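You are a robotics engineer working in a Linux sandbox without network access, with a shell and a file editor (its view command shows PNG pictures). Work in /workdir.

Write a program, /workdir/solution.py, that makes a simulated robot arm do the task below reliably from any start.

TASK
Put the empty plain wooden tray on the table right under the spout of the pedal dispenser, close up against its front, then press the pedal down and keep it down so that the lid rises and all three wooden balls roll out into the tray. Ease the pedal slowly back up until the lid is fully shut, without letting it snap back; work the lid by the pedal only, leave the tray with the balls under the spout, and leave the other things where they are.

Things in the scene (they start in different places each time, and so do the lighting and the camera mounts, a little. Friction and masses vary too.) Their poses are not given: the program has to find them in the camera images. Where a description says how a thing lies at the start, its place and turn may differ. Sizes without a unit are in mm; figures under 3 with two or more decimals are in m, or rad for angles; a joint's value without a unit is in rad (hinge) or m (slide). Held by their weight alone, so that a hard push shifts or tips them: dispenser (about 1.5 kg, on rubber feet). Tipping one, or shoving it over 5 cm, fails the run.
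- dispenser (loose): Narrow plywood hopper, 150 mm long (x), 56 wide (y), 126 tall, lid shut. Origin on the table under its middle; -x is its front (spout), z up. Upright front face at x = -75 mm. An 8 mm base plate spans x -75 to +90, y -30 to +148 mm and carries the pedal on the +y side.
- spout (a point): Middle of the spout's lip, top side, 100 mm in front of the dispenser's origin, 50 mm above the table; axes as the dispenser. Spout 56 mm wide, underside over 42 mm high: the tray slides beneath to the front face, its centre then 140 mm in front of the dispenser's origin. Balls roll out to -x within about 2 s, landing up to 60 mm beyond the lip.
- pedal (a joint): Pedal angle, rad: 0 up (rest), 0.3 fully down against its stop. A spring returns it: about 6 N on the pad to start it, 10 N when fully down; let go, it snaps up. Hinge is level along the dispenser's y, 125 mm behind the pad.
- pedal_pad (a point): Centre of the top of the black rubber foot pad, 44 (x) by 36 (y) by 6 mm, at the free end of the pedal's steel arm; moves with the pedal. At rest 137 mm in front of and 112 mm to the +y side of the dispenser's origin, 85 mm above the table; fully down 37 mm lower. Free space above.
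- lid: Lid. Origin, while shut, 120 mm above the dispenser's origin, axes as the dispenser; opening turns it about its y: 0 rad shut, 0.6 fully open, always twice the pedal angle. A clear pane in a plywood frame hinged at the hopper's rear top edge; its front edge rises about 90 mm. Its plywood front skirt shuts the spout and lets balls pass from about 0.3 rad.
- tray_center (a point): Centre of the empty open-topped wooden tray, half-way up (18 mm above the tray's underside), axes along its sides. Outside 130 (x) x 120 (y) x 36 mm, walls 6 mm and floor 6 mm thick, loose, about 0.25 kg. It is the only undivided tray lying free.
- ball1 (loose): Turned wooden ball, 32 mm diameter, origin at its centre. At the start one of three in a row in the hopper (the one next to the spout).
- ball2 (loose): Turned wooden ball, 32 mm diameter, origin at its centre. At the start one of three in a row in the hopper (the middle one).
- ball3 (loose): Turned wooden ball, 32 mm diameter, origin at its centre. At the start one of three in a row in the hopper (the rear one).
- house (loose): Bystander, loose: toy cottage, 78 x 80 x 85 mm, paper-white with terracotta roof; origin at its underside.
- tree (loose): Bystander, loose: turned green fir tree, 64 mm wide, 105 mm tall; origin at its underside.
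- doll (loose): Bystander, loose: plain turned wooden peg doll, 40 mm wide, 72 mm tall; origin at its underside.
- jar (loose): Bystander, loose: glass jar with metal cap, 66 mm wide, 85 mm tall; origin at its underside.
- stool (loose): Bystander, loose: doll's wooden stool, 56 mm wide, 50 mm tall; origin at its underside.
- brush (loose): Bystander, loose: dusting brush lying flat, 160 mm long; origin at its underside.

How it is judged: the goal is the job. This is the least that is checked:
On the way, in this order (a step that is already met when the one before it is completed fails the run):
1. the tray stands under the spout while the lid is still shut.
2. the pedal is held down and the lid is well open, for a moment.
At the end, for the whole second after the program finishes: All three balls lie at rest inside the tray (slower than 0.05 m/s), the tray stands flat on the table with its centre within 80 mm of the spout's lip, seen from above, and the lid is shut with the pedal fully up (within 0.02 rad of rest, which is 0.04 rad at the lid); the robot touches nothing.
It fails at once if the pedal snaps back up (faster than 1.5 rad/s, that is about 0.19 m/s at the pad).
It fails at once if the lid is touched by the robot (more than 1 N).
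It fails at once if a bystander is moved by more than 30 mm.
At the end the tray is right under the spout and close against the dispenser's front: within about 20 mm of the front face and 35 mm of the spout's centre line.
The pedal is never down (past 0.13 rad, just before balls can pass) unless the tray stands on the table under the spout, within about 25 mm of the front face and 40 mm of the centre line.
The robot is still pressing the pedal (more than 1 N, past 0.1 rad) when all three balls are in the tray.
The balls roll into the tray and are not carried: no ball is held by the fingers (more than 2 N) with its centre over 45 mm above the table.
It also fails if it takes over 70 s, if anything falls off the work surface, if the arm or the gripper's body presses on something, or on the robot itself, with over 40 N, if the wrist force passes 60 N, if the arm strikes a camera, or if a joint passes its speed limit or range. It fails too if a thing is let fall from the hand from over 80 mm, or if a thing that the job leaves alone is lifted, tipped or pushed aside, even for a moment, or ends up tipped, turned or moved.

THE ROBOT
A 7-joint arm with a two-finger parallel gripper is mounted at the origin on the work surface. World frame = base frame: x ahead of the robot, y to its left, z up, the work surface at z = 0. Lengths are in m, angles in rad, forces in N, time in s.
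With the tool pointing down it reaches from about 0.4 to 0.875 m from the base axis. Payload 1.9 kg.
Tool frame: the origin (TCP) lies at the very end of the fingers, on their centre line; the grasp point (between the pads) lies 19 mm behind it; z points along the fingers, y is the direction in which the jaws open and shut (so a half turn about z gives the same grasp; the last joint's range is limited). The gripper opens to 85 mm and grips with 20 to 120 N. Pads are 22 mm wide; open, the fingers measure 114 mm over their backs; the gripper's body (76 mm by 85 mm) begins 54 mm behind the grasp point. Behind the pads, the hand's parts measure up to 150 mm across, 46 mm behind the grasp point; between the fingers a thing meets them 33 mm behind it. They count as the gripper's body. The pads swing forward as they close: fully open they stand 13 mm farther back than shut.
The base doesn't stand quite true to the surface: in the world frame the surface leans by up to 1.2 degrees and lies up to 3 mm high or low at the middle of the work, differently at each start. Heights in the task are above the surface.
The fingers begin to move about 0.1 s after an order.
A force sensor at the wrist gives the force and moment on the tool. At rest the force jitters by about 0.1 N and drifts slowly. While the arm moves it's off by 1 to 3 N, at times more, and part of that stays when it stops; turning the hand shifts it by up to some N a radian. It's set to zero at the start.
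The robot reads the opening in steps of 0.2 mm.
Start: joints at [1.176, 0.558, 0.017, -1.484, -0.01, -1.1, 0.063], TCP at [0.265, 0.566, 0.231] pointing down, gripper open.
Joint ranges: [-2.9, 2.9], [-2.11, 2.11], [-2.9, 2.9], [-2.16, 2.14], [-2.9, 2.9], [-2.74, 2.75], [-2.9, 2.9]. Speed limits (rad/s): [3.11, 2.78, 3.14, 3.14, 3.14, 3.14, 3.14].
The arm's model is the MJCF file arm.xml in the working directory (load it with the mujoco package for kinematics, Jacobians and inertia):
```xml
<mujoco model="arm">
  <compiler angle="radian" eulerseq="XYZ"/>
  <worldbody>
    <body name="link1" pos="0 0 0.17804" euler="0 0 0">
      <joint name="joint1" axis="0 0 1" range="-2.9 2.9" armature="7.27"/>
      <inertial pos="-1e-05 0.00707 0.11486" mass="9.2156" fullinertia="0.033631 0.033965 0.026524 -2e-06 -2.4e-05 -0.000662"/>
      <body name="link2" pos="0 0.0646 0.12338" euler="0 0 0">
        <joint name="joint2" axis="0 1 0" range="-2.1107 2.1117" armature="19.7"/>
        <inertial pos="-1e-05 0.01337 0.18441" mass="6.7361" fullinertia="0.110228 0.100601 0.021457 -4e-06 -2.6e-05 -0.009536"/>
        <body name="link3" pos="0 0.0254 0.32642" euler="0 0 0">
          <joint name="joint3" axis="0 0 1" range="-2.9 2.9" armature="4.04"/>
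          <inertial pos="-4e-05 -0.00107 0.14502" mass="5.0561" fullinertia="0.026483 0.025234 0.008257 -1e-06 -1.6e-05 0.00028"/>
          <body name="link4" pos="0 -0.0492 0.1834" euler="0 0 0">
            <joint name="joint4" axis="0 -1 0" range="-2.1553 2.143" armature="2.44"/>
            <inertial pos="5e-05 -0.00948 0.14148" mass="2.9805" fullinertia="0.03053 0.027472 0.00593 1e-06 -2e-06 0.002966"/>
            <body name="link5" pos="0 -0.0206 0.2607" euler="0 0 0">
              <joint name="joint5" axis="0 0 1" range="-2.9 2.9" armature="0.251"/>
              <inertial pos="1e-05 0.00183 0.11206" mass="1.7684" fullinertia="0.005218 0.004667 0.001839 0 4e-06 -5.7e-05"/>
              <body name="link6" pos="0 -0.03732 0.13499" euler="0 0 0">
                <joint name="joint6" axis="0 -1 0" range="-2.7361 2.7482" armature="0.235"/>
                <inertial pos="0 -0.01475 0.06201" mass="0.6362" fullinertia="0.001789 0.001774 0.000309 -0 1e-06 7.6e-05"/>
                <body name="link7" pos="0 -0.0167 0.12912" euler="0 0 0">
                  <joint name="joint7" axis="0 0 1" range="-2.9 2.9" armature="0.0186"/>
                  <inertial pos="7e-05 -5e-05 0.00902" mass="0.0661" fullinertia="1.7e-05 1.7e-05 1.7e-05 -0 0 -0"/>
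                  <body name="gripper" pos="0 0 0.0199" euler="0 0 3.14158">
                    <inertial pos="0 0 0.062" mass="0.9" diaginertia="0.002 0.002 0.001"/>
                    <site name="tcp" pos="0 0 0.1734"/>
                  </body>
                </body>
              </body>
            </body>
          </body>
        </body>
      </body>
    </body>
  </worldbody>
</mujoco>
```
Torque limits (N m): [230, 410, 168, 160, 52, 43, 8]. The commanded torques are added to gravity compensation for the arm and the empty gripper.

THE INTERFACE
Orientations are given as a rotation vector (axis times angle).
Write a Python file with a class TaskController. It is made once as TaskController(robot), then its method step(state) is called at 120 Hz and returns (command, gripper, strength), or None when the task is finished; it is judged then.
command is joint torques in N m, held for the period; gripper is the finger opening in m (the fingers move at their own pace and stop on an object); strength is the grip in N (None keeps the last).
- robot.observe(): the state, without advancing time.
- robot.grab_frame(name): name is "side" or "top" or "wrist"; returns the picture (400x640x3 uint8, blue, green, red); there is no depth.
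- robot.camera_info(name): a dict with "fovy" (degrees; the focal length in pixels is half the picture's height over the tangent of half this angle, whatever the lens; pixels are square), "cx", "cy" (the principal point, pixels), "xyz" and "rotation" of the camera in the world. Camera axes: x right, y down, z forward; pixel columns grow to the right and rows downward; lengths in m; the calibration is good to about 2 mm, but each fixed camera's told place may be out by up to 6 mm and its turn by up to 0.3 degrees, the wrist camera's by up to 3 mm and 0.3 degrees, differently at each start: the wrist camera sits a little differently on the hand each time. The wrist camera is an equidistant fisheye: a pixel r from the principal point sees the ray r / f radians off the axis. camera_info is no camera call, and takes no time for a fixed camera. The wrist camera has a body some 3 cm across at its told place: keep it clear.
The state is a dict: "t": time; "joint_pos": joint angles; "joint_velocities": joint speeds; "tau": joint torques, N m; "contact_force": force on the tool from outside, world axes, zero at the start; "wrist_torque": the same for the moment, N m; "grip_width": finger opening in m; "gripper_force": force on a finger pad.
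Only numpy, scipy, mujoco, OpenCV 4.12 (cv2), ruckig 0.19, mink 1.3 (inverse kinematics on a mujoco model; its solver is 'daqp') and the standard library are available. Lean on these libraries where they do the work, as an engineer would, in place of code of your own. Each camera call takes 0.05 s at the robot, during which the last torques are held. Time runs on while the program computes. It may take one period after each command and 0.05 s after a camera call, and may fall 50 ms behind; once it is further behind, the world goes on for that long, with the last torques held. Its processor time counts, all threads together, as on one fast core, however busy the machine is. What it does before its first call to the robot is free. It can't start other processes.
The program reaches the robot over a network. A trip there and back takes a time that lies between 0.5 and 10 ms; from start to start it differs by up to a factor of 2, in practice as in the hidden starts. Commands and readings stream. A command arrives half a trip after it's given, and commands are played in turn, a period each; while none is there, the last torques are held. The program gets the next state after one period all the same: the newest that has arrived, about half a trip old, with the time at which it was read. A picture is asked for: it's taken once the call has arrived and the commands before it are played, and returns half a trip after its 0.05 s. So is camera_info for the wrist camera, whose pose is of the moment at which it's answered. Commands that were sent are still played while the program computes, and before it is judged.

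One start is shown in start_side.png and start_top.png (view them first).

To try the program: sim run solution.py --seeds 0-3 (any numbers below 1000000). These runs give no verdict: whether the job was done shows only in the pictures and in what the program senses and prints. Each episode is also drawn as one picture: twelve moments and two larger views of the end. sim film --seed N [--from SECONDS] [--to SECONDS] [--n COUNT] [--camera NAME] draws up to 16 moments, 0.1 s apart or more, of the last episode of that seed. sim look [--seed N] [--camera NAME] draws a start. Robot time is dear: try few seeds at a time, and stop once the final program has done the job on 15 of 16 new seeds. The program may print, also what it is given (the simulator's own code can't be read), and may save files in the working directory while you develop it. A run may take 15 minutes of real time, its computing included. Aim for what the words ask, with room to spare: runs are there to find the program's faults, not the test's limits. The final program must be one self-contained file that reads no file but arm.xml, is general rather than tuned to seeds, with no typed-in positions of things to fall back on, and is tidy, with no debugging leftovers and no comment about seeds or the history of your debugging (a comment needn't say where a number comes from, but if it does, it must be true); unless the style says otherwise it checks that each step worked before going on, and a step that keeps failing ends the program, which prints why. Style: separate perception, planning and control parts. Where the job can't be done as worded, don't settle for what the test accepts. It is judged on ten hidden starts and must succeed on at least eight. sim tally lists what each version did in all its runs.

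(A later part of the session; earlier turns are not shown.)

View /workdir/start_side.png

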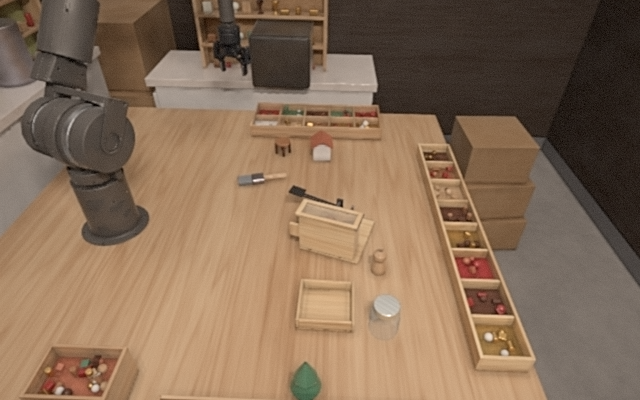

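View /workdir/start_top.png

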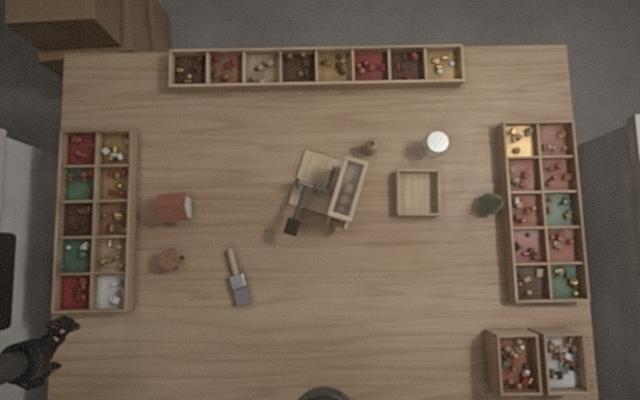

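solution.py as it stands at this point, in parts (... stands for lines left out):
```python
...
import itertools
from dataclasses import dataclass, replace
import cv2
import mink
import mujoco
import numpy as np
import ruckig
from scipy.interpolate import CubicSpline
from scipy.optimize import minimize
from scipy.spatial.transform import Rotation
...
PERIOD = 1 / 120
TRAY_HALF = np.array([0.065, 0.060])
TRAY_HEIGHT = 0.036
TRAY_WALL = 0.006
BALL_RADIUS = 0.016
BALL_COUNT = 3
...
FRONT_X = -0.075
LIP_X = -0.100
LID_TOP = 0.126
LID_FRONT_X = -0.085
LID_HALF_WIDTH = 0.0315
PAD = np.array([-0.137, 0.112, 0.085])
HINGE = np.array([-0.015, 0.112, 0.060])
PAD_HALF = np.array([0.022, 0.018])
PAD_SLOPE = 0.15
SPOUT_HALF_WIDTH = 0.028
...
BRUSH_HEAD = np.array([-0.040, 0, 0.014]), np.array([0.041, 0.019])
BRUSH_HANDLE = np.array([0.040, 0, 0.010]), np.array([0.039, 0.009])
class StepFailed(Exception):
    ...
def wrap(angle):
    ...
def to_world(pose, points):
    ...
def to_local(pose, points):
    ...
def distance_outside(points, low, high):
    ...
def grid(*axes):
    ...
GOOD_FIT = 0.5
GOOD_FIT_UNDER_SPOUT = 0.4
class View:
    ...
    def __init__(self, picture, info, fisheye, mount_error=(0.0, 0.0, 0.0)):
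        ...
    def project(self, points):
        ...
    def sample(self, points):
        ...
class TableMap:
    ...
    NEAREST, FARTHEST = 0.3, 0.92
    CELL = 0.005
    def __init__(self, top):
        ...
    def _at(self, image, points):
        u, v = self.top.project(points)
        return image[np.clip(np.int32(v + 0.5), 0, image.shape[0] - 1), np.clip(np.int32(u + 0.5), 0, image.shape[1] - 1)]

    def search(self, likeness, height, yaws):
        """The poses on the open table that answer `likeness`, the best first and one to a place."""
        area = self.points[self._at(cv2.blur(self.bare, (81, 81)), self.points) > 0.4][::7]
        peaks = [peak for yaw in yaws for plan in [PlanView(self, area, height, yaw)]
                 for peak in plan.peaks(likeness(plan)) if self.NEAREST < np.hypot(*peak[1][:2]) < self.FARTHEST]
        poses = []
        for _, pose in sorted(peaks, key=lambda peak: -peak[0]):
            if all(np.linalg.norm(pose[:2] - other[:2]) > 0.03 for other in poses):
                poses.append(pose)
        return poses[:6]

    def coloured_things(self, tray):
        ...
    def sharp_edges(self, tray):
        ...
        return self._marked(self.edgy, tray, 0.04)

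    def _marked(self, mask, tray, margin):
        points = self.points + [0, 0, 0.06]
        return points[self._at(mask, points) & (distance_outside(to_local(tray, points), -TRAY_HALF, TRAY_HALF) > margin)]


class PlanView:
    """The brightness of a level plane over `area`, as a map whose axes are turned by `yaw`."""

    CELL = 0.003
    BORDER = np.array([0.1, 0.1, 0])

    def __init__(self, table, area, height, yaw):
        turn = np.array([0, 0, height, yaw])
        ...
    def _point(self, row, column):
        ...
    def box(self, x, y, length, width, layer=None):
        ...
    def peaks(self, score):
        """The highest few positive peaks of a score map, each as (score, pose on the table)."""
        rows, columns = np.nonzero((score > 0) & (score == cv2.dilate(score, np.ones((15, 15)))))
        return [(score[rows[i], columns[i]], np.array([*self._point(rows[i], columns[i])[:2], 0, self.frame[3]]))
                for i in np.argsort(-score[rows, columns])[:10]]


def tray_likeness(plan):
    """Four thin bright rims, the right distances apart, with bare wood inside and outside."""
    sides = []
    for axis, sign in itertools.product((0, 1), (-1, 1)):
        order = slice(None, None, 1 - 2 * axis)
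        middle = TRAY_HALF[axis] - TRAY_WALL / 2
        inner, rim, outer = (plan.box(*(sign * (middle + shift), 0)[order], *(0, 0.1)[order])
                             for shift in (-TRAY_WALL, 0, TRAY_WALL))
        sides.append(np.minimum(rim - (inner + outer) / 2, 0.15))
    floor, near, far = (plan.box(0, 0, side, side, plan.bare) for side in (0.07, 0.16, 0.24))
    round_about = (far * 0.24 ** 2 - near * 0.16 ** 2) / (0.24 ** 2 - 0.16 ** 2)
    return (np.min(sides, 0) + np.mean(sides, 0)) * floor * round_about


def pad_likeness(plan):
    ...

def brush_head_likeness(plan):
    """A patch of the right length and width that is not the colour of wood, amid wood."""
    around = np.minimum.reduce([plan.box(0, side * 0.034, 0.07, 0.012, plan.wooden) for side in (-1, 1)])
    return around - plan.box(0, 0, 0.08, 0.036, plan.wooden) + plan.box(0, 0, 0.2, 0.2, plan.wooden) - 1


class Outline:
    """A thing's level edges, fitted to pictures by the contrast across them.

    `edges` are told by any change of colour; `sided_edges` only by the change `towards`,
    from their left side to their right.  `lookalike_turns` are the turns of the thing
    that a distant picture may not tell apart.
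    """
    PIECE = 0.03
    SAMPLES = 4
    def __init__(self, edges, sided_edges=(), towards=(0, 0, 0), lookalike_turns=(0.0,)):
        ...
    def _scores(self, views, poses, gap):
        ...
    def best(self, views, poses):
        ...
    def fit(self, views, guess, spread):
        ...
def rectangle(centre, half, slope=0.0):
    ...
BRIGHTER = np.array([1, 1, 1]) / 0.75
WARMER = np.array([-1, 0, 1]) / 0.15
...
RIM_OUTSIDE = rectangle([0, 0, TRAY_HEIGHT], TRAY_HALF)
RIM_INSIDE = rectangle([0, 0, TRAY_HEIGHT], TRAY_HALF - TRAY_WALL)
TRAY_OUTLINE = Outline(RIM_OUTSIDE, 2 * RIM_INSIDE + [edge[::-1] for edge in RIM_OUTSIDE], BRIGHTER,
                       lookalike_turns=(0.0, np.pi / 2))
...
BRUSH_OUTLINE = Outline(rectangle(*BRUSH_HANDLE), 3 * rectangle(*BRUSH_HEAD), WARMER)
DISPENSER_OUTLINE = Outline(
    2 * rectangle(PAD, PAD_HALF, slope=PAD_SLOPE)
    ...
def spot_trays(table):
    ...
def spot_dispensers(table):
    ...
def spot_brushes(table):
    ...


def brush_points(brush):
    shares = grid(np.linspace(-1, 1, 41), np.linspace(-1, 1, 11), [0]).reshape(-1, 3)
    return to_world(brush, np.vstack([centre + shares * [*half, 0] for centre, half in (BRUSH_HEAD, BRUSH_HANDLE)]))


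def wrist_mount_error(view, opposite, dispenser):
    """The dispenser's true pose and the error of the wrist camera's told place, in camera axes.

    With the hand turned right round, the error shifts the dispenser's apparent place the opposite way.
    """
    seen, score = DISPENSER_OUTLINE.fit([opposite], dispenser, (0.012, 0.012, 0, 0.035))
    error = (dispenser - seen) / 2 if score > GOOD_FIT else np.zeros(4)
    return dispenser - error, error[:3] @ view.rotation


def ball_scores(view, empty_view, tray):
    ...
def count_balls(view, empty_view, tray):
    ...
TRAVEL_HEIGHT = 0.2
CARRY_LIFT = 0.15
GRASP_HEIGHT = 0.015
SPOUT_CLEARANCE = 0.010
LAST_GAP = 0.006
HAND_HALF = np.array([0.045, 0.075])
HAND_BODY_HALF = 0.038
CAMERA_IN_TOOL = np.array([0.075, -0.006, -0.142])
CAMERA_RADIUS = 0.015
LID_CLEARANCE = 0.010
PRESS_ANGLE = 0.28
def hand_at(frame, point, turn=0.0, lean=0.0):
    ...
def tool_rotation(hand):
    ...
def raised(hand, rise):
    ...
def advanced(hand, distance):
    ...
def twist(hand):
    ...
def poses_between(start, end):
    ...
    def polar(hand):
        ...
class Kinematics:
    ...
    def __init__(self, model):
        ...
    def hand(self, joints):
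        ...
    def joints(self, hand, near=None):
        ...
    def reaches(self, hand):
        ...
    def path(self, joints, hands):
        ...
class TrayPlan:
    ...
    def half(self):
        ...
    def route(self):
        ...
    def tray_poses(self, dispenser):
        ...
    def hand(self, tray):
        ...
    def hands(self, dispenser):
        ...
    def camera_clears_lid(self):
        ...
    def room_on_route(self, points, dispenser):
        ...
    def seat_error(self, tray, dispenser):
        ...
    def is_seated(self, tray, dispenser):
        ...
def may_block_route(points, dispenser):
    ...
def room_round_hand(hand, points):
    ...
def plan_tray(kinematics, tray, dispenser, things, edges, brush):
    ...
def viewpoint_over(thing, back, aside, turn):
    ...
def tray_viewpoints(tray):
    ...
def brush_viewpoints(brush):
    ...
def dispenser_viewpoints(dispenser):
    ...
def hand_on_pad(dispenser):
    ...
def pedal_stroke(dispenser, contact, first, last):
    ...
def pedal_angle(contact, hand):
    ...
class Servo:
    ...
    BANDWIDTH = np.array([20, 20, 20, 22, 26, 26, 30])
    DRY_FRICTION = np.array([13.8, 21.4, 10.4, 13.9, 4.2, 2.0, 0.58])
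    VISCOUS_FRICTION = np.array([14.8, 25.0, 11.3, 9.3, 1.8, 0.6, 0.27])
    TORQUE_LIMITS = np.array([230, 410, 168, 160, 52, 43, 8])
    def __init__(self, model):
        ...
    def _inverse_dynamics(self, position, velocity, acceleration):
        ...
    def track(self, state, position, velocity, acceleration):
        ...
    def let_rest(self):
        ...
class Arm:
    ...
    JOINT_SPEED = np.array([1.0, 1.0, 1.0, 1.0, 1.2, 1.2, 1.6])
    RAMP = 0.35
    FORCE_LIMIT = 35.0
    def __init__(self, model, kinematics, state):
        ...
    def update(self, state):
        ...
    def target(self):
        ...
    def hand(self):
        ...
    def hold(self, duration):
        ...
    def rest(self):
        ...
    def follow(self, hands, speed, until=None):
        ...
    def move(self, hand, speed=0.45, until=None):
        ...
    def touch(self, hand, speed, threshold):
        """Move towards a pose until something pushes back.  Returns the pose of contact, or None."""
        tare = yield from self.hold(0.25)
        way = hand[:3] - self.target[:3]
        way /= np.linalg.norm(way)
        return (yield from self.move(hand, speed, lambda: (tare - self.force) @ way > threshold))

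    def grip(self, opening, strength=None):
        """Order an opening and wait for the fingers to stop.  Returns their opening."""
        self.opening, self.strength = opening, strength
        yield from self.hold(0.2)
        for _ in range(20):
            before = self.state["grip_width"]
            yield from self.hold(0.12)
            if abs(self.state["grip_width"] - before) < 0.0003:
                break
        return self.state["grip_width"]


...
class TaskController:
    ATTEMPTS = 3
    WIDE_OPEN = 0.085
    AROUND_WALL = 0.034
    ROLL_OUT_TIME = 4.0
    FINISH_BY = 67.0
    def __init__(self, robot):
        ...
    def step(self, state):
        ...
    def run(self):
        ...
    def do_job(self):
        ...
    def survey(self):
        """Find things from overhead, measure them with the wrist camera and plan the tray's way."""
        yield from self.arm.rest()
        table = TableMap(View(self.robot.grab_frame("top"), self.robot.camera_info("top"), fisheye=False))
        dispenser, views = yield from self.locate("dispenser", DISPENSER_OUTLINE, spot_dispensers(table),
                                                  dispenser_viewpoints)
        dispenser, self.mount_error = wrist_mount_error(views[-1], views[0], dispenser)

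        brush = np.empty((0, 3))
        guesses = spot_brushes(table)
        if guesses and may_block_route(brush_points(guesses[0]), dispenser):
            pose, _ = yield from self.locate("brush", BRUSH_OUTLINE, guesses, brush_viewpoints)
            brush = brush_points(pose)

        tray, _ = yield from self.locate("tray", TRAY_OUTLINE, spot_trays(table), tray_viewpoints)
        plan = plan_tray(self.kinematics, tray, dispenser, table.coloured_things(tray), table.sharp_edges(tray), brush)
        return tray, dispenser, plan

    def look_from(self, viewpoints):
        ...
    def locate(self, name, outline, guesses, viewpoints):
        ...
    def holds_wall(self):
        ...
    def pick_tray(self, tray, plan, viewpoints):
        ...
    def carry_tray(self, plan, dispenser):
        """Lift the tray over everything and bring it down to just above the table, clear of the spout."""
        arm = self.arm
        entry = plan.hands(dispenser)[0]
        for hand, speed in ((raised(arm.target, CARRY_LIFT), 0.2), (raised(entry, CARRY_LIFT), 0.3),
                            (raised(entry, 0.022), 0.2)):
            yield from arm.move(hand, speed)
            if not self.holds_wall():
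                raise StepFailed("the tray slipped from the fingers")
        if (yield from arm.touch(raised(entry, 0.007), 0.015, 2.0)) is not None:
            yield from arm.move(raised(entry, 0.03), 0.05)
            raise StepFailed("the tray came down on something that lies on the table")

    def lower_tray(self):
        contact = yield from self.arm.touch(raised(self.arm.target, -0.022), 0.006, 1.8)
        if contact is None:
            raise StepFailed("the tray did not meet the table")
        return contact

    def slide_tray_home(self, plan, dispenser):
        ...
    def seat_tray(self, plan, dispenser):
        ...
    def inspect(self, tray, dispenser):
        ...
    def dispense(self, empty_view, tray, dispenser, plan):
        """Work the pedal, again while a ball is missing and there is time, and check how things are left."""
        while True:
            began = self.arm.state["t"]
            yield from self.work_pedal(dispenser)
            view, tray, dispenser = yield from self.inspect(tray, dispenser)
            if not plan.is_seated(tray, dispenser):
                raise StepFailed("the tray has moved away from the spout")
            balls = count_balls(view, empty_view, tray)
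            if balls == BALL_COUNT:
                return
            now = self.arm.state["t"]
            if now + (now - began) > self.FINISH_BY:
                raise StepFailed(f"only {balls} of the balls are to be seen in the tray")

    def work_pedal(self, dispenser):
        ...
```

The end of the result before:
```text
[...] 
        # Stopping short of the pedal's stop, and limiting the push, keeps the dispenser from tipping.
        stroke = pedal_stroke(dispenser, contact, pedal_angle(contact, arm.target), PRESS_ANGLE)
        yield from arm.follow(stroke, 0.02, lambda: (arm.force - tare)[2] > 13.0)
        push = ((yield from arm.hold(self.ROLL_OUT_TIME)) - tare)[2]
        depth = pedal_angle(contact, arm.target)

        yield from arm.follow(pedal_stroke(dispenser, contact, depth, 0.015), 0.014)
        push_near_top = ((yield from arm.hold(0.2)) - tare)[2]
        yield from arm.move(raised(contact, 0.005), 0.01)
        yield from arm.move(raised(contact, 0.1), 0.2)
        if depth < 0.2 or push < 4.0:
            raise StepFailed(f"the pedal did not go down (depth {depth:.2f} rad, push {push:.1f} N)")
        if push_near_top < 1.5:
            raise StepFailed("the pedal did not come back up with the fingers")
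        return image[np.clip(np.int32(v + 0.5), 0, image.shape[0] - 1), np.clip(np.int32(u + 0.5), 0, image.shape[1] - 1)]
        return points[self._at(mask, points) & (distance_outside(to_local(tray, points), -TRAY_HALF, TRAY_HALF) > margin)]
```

```bash
cd /workdir; python - <<'E'
import re
s=open('solution.py').read()
def rep(a,b):
    global s
    assert a in s,a
    s=s.replace(a,b)
rep('''        """Move towards a pose until something pushes back.  Returns the pose of contact, or None."""''','''        """Move towards a pose until something pushes back, also at rest.  Returns the pose of contact, or None."""''')
rep('''        return (yield from self.move(hand, speed, lambda: (tare - self.force) @ way > threshold))
''','''        while True:
            contact = yield from self.move(hand, speed, lambda: (tare - self.force) @ way > threshold)
            if contact is None or (tare - (yield from self.hold(0.1))) @ way > threshold / 2:
                return contact
''')
rep("  Returns their opening.","");rep('''                break
        return self.state["grip_width"]
''','''                return
''')
rep("arm.touch(raised(entry, 0.007), 0.015, 2.0)","arm.touch(raised(entry, 0.009), 0.015, 2.5)")
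rep("raised(self.arm.target, -0.022), 0.006","raised(self.arm.target, -0.024), 0.006")
rep('''        u, v = self.top.project(points)
        return image[np.clip(np.int32(v + 0.5), 0, image.shape[0] - 1), np.clip(np.int32(u + 0.5), 0, image.shape[1] - 1)]''','''        u, v = np.int32(np.round(self.top.project(points)))
        return image[v.clip(0, image.shape[0] - 1), u.clip(0, image.shape[1] - 1)]''')
rep('''        return points[self._at(mask, points) & (distance_outside(to_local(tray, points), -TRAY_HALF, TRAY_HALF) > margin)]''','''        off_tray = distance_outside(to_local(tray, points), -TRAY_HALF, TRAY_HALF) > margin
        return points[self._at(mask, points) & off_tray]''')
rep('''        peaks = [peak for yaw in yaws for plan in [PlanView(self, area, height, yaw)]
                 for peak in plan.peaks(likeness(plan)) if self.NEAREST < np.hypot(*peak[1][:2]) < self.FARTHEST]
''','''        charts = (Chart(self, area, height, yaw) for yaw in yaws)
        peaks = [(score, pose) for chart in charts for score, pose in chart.peaks(likeness(chart))
                 if self.NEAREST < np.hypot(*pose[:2]) < self.FARTHEST]
''')
rep('''class PlanView:
    """The brightness of a level plane over `area`, as a map whose axes are turned by `yaw`."""''','''class Chart:
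    """The table map redrawn to scale on a level plane over `area`, with its axes turned by `yaw`."""''')
a=s.index("def tray_likeness");b=s.index("class Outline")
s=s[:a]+re.sub(r'\bplan\b','chart',s[a:b])+s[b:]
rep("def wrist_mount_error(","def calibrate_wrist(");rep("= wrist_mount_error(","= calibrate_wrist(")
open('solution.py','w').write(s)
E
awk 'length>120' solution.py; sed -n '325,625p' solution.py
cat solution.py tail.py > dev.py; cat >> dev.py <<'E'
_sl=TaskController.slide_tray_home
def _bad(self,plan,d):
    if not hasattr(self,'once'):
        self.once=1;d=np.append(to_world(d,[-.024,0,0]),d[3])
    yield from _sl(self,plan,d)
TaskController.slide_tray_home=_bad
E
sim run dev.py --seeds 38
```

```text


def spot_brushes(table):
    """Rough poses at which the brush may lie, the likeliest first."""
    shifts = np.arange(-3, 4) * 0.003
    turns = np.radians(np.arange(-12, 13, 3))
    found = []
    for head in table.search(brush_head_likeness, BRUSH_HEAD[0][2], np.radians(np.arange(0, 180, 15)))[:2]:
        poses = head + grid(shifts, shifts, [0], np.append(turns, turns + np.pi)).reshape(-1, 4)
        poses[:, :3] = to_world(poses, -BRUSH_HEAD[0] * [1, 1, 0])
        found.append(BRUSH_OUTLINE.best([table.top], poses))
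    return [pose for pose, _ in sorted(found, key=lambda match: -match[1])]


def brush_points(brush):
    shares = grid(np.linspace(-1, 1, 41), np.linspace(-1, 1, 11), [0]).reshape(-1, 3)
    return to_world(brush, np.vstack([centre + shares * [*half, 0] for centre, half in (BRUSH_HEAD, BRUSH_HANDLE)]))


def calibrate_wrist(view, opposite, dispenser):
    """The dispenser's true pose and the error of the wrist camera's told place, in camera axes.

    With the hand turned right round, the error shifts the dispenser's apparent place the opposite way.
    """
    seen, score = DISPENSER_OUTLINE.fit([opposite], dispenser, (0.012, 0.012, 0, 0.035))
    error = (dispenser - seen) / 2 if score > GOOD_FIT else np.zeros(4)
    return dispenser - error, error[:3] @ view.rotation


def ball_scores(view, empty_view, tray):
    """Places in the tray, and how clearly a ball-sized disc has turned redder at each since it was empty."""
    x, y = TRAY_HALF - TRAY_WALL - BALL_RADIUS + 0.005
    places = grid(np.arange(-x, x, 0.0015), np.arange(-y, y, 0.0015), [TRAY_WALL + BALL_RADIUS])
    centres = to_world(tray, places.reshape(-1, 3))
    sight = centres - view.position
    across = np.cross(sight, [1, 0, 0])
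    axes = np.stack([across, np.cross(sight, across)], 1)
    angles = np.linspace(0, 2 * np.pi, 24, endpoint=False)
    spokes = np.stack([np.cos(angles), np.sin(angles)], 1) @ (axes / np.linalg.norm(axes, axis=2, keepdims=True))
    rings = (centres[:, None] + (BALL_RADIUS + gap) * spokes for gap in (-0.003, 0.003))
    inside, outside = (view.sample(ring) - empty_view.sample(ring) for ring in rings)
    redness = (inside - outside) @ [0, -1, 1]
    return centres, np.tanh(redness / 0.05).mean(1)


def count_balls(view, empty_view, tray):
    centres, scores = ball_scores(view, empty_view, tray)
    count = 0
    while count < BALL_COUNT and scores.max() > 0.45:
        scores[np.linalg.norm(centres - centres[scores.argmax()], axis=1) < 1.7 * BALL_RADIUS] = 0
        count += 1
    return count


# ------------------------------------------------------------------ planning

TRAVEL_HEIGHT = 0.2
CARRY_LIFT = 0.15
GRASP_HEIGHT = 0.015
SPOUT_CLEARANCE = 0.010
LAST_GAP = 0.006
HAND_HALF = np.array([0.045, 0.075])
HAND_BODY_HALF = 0.038
CAMERA_IN_TOOL = np.array([0.075, -0.006, -0.142])
CAMERA_RADIUS = 0.015
LID_CLEARANCE = 0.010
PRESS_ANGLE = 0.28


def hand_at(frame, point, turn=0.0, lean=0.0):
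    """The hand pose at a point of `frame`, turned from that frame's x axis."""
    return np.array([*to_world(frame, point), frame[3] + turn, lean])


def tool_rotation(hand):
    return mink.SO3.from_rpy_radians(np.pi, hand[4], hand[3])


def raised(hand, rise):
    return hand + [0, 0, rise, 0, 0]


def advanced(hand, distance):
    """The hand moved level, towards its camera's side."""
    return hand + [distance * np.cos(hand[3]), distance * np.sin(hand[3]), 0, 0, 0]


def twist(hand):
    """The hand's turn from facing straight away from the base."""
    return wrap(hand[3] - np.arctan2(hand[1], hand[0]))


def poses_between(start, end):
    """Hand poses from start to end, swinging round the base so as to stay within reach."""
    def polar(hand):
        return np.array([np.hypot(hand[0], hand[1]), np.arctan2(hand[1], hand[0]), hand[2], twist(hand), hand[4]])

    count = 3 + int(np.linalg.norm(end[:3] - start[:3]) / 0.1)
    radius, bearing, z, turn, lean = np.linspace(polar(start), polar(end), count).T
    return np.stack([radius * np.cos(bearing), radius * np.sin(bearing), z, bearing + turn, lean], 1)


class Kinematics:
    """Joint angles for hand poses, with the elbow kept upright."""

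    def __init__(self, model):
        self.configuration = mink.Configuration(model)
        self.tool = mink.FrameTask("tcp", "site", position_cost=1.0, orientation_cost=0.5, lm_damping=0.1)
        self.elbow = mink.PostureTask(model, cost=np.eye(7)[2])
        self.elbow.set_target(np.zeros(7))
        self.limits = [mink.ConfigurationLimit(model, min_distance_from_limits=0.018)]

    def hand(self, joints):
        self.configuration.update(joints)
        tool = self.configuration.get_transform_frame_to_world("tcp", "site").as_matrix()
        return np.array([*tool[:3, 3], np.arctan2(tool[1, 0], tool[0, 0]), -np.arcsin(tool[2, 0])])

    def joints(self, hand, near=None):
        """The joint angles, or None if the pose is out of reach."""
        if near is None:
            near = np.array([np.arctan2(hand[1], hand[0]), 0.6, 0, -1.7, 0, -0.85, np.clip(-twist(hand), -2.8, 2.8)])
        self.tool.set_target(mink.SE3.from_rotation_and_translation(tool_rotation(hand), hand[:3]))
        self.configuration.update(near)
        for _ in range(20):
            step = mink.solve_ik(self.configuration, [self.tool, self.elbow], 1.0, "daqp", 1e-6, limits=self.limits)
            self.configuration.integrate_inplace(step, 1.0)
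            if np.abs(self.tool.compute_error(self.configuration)).max() < 2e-5:
                return self.configuration.q
        return None

    def reaches(self, hand):
        return self.joints(hand) is not None

    def path(self, joints, hands):
        """A joint spline over 0..1 from `joints` through the rest of the hand poses."""
        knots = [joints]
        for hand in hands[1:]:
            knots.append(self.joints(hand, knots[-1]))
            if knots[-1] is None:
                raise StepFailed(f"the hand cannot reach {hand[:3].round(3)}")
        return CubicSpline(np.linspace(0, 1, len(knots)), knots)


@dataclass
class TrayPlan:
    """How the tray is held and brought under the spout.

    It is pinched by the wall that is to end up away from the pedal, set
    down clear of the spout, in front of it or beside it, and slid beneath.
    """

    quarter_turns: int  # which wall is pinched
    lean: float  # leaning the wrist outwards lets the fingers reach closer to the base
    sideways: bool
    offset: float  # of the tray from the spout's centre line

    @property
    def half(self):
        """The seated tray's half sizes along the dispenser's axes."""
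        return np.roll(TRAY_HALF, self.quarter_turns)

    def route(self):
        """The tray's centre in the dispenser's frame: set down, nearly there, and seated."""
        seated = np.array([FRONT_X - self.half[0], self.offset])
        nearly = seated - [LAST_GAP, 0]
        if self.sideways:
            return np.array([[nearly[0], -SPOUT_HALF_WIDTH - SPOUT_CLEARANCE - self.half[1]], nearly, seated])
        return np.array([[LIP_X - SPOUT_CLEARANCE - self.half[0], self.offset], nearly, seated])

    def tray_poses(self, dispenser):
        yaw = dispenser[3] - self.quarter_turns * np.pi / 2
        return [np.append(to_world(dispenser, [x, y, 0]), yaw) for x, y in self.route()]

    def hand(self, tray):
        """The hand on the wall, far enough back along it for the gripper's body to stay off the lid."""
        body_x = (FRONT_X - self.half[0] + HAND_BODY_HALF / np.cos(self.lean)
                  + (LID_TOP - GRASP_HEIGHT) * np.tan(self.lean))
        along = min(0.0, LID_FRONT_X - LID_CLEARANCE - body_x)
        frame = tray + [0, 0, 0, self.quarter_turns * np.pi / 2]
        return hand_at(frame, [along, TRAY_WALL / 2 - self.half[1], GRASP_HEIGHT], lean=self.lean)

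    def hands(self, dispenser):
        return [self.hand(tray) for tray in self.tray_poses(dispenser)]

    def camera_clears_lid(self):
        """Whether the wrist camera stays above or beside the lid when the tray is seated."""
        hand = self.hands(np.zeros(4))[-1]
        _, y, z = hand[:3] + tool_rotation(hand).as_matrix() @ CAMERA_IN_TOOL
        return max(z - LID_TOP, -y - LID_HALF_WIDTH) - CAMERA_RADIUS > LID_CLEARANCE

    def room_on_route(self, points, dispenser):
        """How near the sliding tray, and the finger outside its wall, come to the points."""
        route = self.route()
        low, high = route.min(0) - self.half - [0, 0.03], route.max(0) + self.half
        return distance_outside(to_local(dispenser, points), low, high).min(initial=np.inf)

    def seat_error(self, tray, dispenser):
        """The tray's gap to the dispenser's front, and its offset from the spout's centre line."""
        x, y, _ = to_local(dispenser, tray[:3])
        return FRONT_X - self.half[0] - x, y

    def is_seated(self, tray, dispenser):
        gap, offset = self.seat_error(tray, dispenser)
        return gap < 0.010 and abs(offset) < max(0.015, abs(self.offset) + 0.007)


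def may_block_route(points, dispenser):
    """Whether roughly known points are so near any way under the spout that they need measuring."""
    return any(TrayPlan(0, 0.0, sideways, 0.0).room_on_route(points, dispenser) < 0.04 for sideways in (False, True))


def room_round_hand(hand, points):
    return distance_outside(to_local(hand[:4], points), -HAND_HALF, HAND_HALF).min(initial=np.inf)


def plan_tray(kinematics, tray, dispenser, things, edges, brush):
    """The roomiest and simplest plan within reach.

    `things`, `edges` and `brush` are points to keep clear of.  The edges count only round
    the tray, as those near the spout are mostly of the dispenser's shadow.
    """
    body = to_world(dispenser, grid(np.linspace(LIP_X, 0.09, 20), np.linspace(-0.03, 0.15, 19), [0]).reshape(-1, 3))
    round_tray = np.vstack([things, edges, body])
    beside_spout = things[to_local(dispenser, things)[:, 1] < -0.06]
    pick_rooms = [room_round_hand(TrayPlan(turns, 0.0, False, 0.0).hand(tray), round_tray) for turns in range(4)]
    options, way_in = [], False
    for turns, sideways, offset in itertools.product(range(4), (False, True), (0.0, 0.008, -0.008, -0.016, -0.024)):
        plan = TrayPlan(turns, 0.0, sideways, offset)
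        pick, entry = plan.hand(tray), plan.hands(dispenser)[0]
        route_room = plan.room_on_route(brush, dispenser)
        if route_room < 0.002 or sideways and room_round_hand(entry, beside_spout) < 0:
            continue
        way_in = True
        if pick_rooms[turns] > 0:
            merit = (min(pick_rooms[turns], 0.035) + 3 * min(route_room, 0.012) - 0.4 * abs(offset) - 0.007 * sideways
                     - 0.003 * (turns % 2) - 0.005 * abs(twist(entry) - twist(pick)))
            options += [(merit - 0.1 * lean, replace(plan, lean=lean)) for lean in np.arange(12) * 0.03]
    if not way_in:
        raise StepFailed("something lies where the tray has to stand, and the other things are not to be moved")
    for _, plan in sorted(options, key=lambda option: -option[0]):
        hands = [*plan.hands(dispenser), plan.hand(tray)]
        if plan.camera_clears_lid() and all(kinematics.reaches(raised(hand, -0.015)) for hand in hands):
            return plan
    raise StepFailed("no wall of the tray is both within reach and clear of other things")


def viewpoint_over(thing, back, aside, turn):
    bearing = np.arctan2(thing[1], thing[0])
    radius = max(np.hypot(thing[0], thing[1]) - back, 0.42)
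    return hand_at(np.array([0, 0, 0, bearing]), [radius, aside, TRAVEL_HEIGHT], turn)


def tray_viewpoints(tray):
    return [viewpoint_over(tray, 0.04, aside, 0.0) for aside in (0.06, -0.06)]


def brush_viewpoints(brush):
    return [viewpoint_over(brush, back, 0.04, -np.pi / 2) for back in (-0.08, 0.02)]


def dispenser_viewpoints(dispenser):
    """One with the hand turned right round, then a pair of which the last looks down on the spout."""
    return [hand_at(dispenser, [-0.05, 0.0, 0.22], np.pi / 2),
            *(hand_at(dispenser, [x, 0.085, 0.22], -np.pi / 2) for x in (0.0, -0.14))]


def hand_on_pad(dispenser):
    """Fingertips on the pad, with the camera over the tray and the hand's narrow side to the lid."""
    return hand_at(dispenser, PAD, -np.pi / 2)


def pedal_stroke(dispenser, contact, first, last):
    """Hand poses that follow the pad round its hinge, given the pose that touches it at rest."""
    angles = np.linspace(first, last, 5)
    shifts = Rotation.from_euler("y", -angles).apply(PAD - HINGE) - (PAD - HINGE)
    return contact + np.pad(to_world(dispenser * [0, 0, 0, 1], shifts), ((0, 0), (0, 2)))


def pedal_angle(contact, hand):
    return (contact[2] - hand[2]) / np.linalg.norm(PAD - HINGE)


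# ------------------------------------------------------------------- control

class Servo:
    """Computed-torque joint control with the joints' friction fed forward."""

    BANDWIDTH = np.array([20, 20, 20, 22, 26, 26, 30])
    DRY_FRICTION = np.array([13.8, 21.4, 10.4, 13.9, 4.2, 2.0, 0.58])
    VISCOUS_FRICTION = np.array([14.8, 25.0, 11.3, 9.3, 1.8, 0.6, 0.27])
    TORQUE_LIMITS = np.array([230, 410, 168, 160, 52, 43, 8])

    def __init__(self, model):
        self.model, self.data = model, mujoco.MjData(model)
        self.integral = np.zeros(7)

    def _inverse_dynamics(self, position, velocity, acceleration):
        self.data.qpos, self.data.qvel, self.data.qacc = position, velocity, acceleration
        mujoco.mj_inverse(self.model, self.data)
        return self.data.qfrc_inverse.copy()

seed 38: ran (64.45 s, 2.2 s of it while the program computed)
  peaks (forces smoothed over 0.04 s; joint_speed as a share of its limit): {'wrist_N': 13.01, 'joint_speed': 0.5}
  printed:
    7.0 disp [ 0.6589 -0.082   0.0022 -0.079 ] moved [-6.8 -0.9  2.2  4. ] score 0.86
    7.0 disp [ 0.661  -0.0861  0.0022 -0.092 ] moved [  2.   -4.1   0.  -13. ] score 0.91
    10.8 tray [ 0.4575 -0.1764 -0.0005  0.3996] moved [-6.4 -3.2 -0.5 -3.4] score 0.78
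    10.8 tray [ 0.4599 -0.1696  0.0008  1.971 ] moved [-4.   3.5  0.8 -2.8] score 0.48
    TrayPlan(quarter_turns=0, lean=np.float64(0.0), sideways=False, offset=0.0) brush room inf
    15.3 touch None w 0.03404
    20.1 touch None w 0.004995
    22.8 touch short by 11.3 z 13.4 w 0.004995
    23.8 touch None w 0.004995
    26.5 touch None w 0.004995
    27.2 touch short by 22.4 z 13.9 w 0.004995
    31.3 tray [ 0.5042 -0.0708  0.0022 -0.0788] moved [-16.2   1.3   0.    6.7] score 0.62
    31.3 disp [ 0.6599 -0.0843  0.0022 -0.0802] moved [-0.1 -0.3  0.   5.3] score 0.88
       gap,offset [16.2  1.1]
    36.0 touch None w 0.03404
    37.8 touch short by 22.3 z 17.5 w 0.00481
    39.1 touch None w 0.00481
    41.0 touch short by 6.7 z 19.4 w 0.00481
    42.3 touch short by 22.3 z 17.7 w 0.00481
    46.4 tray [ 0.5212 -0.074   0.0022 -0.0827] moved [ 0.9 -0.9  0.  -2.5] score 0.68
    46.4 disp [ 0.6599 -0.0842  0.0022 -0.0792] moved [0.1 0.1 0.  1. ] score 0.88
       gap,offset [-0.9 -0.8]
    49.2 hold 0.3 [-0.1  0.3  0.1] z 102.4
    51.1 touch short by 9.0 z 84.2 w 0.0
    56.9 hold 4.0 [-1.8 -3.9  9.3] z 49.7
    60.0 hold 0.2 [ 1.  -2.2  5.5] z 81.9
    62.8 tray [ 0.5209 -0.074   0.0022 -0.0824] moved [-0.4  0.1  0.   0.4] score 0.71
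    62.8 disp [ 0.6599 -0.0843  0.0022 -0.0789] moved [-0.1 -0.1  0.   0.3] score 0.84
       gap,offset [-0.6 -0.7]
    62.8 balls 3 [0.99, 0.91, 0.83, 0.12]
    Done: the three balls are in the tray under the spout and the lid is shut.
seed 38 drawn, picture: /workdir/pics/film_16_38.png
1 run
```

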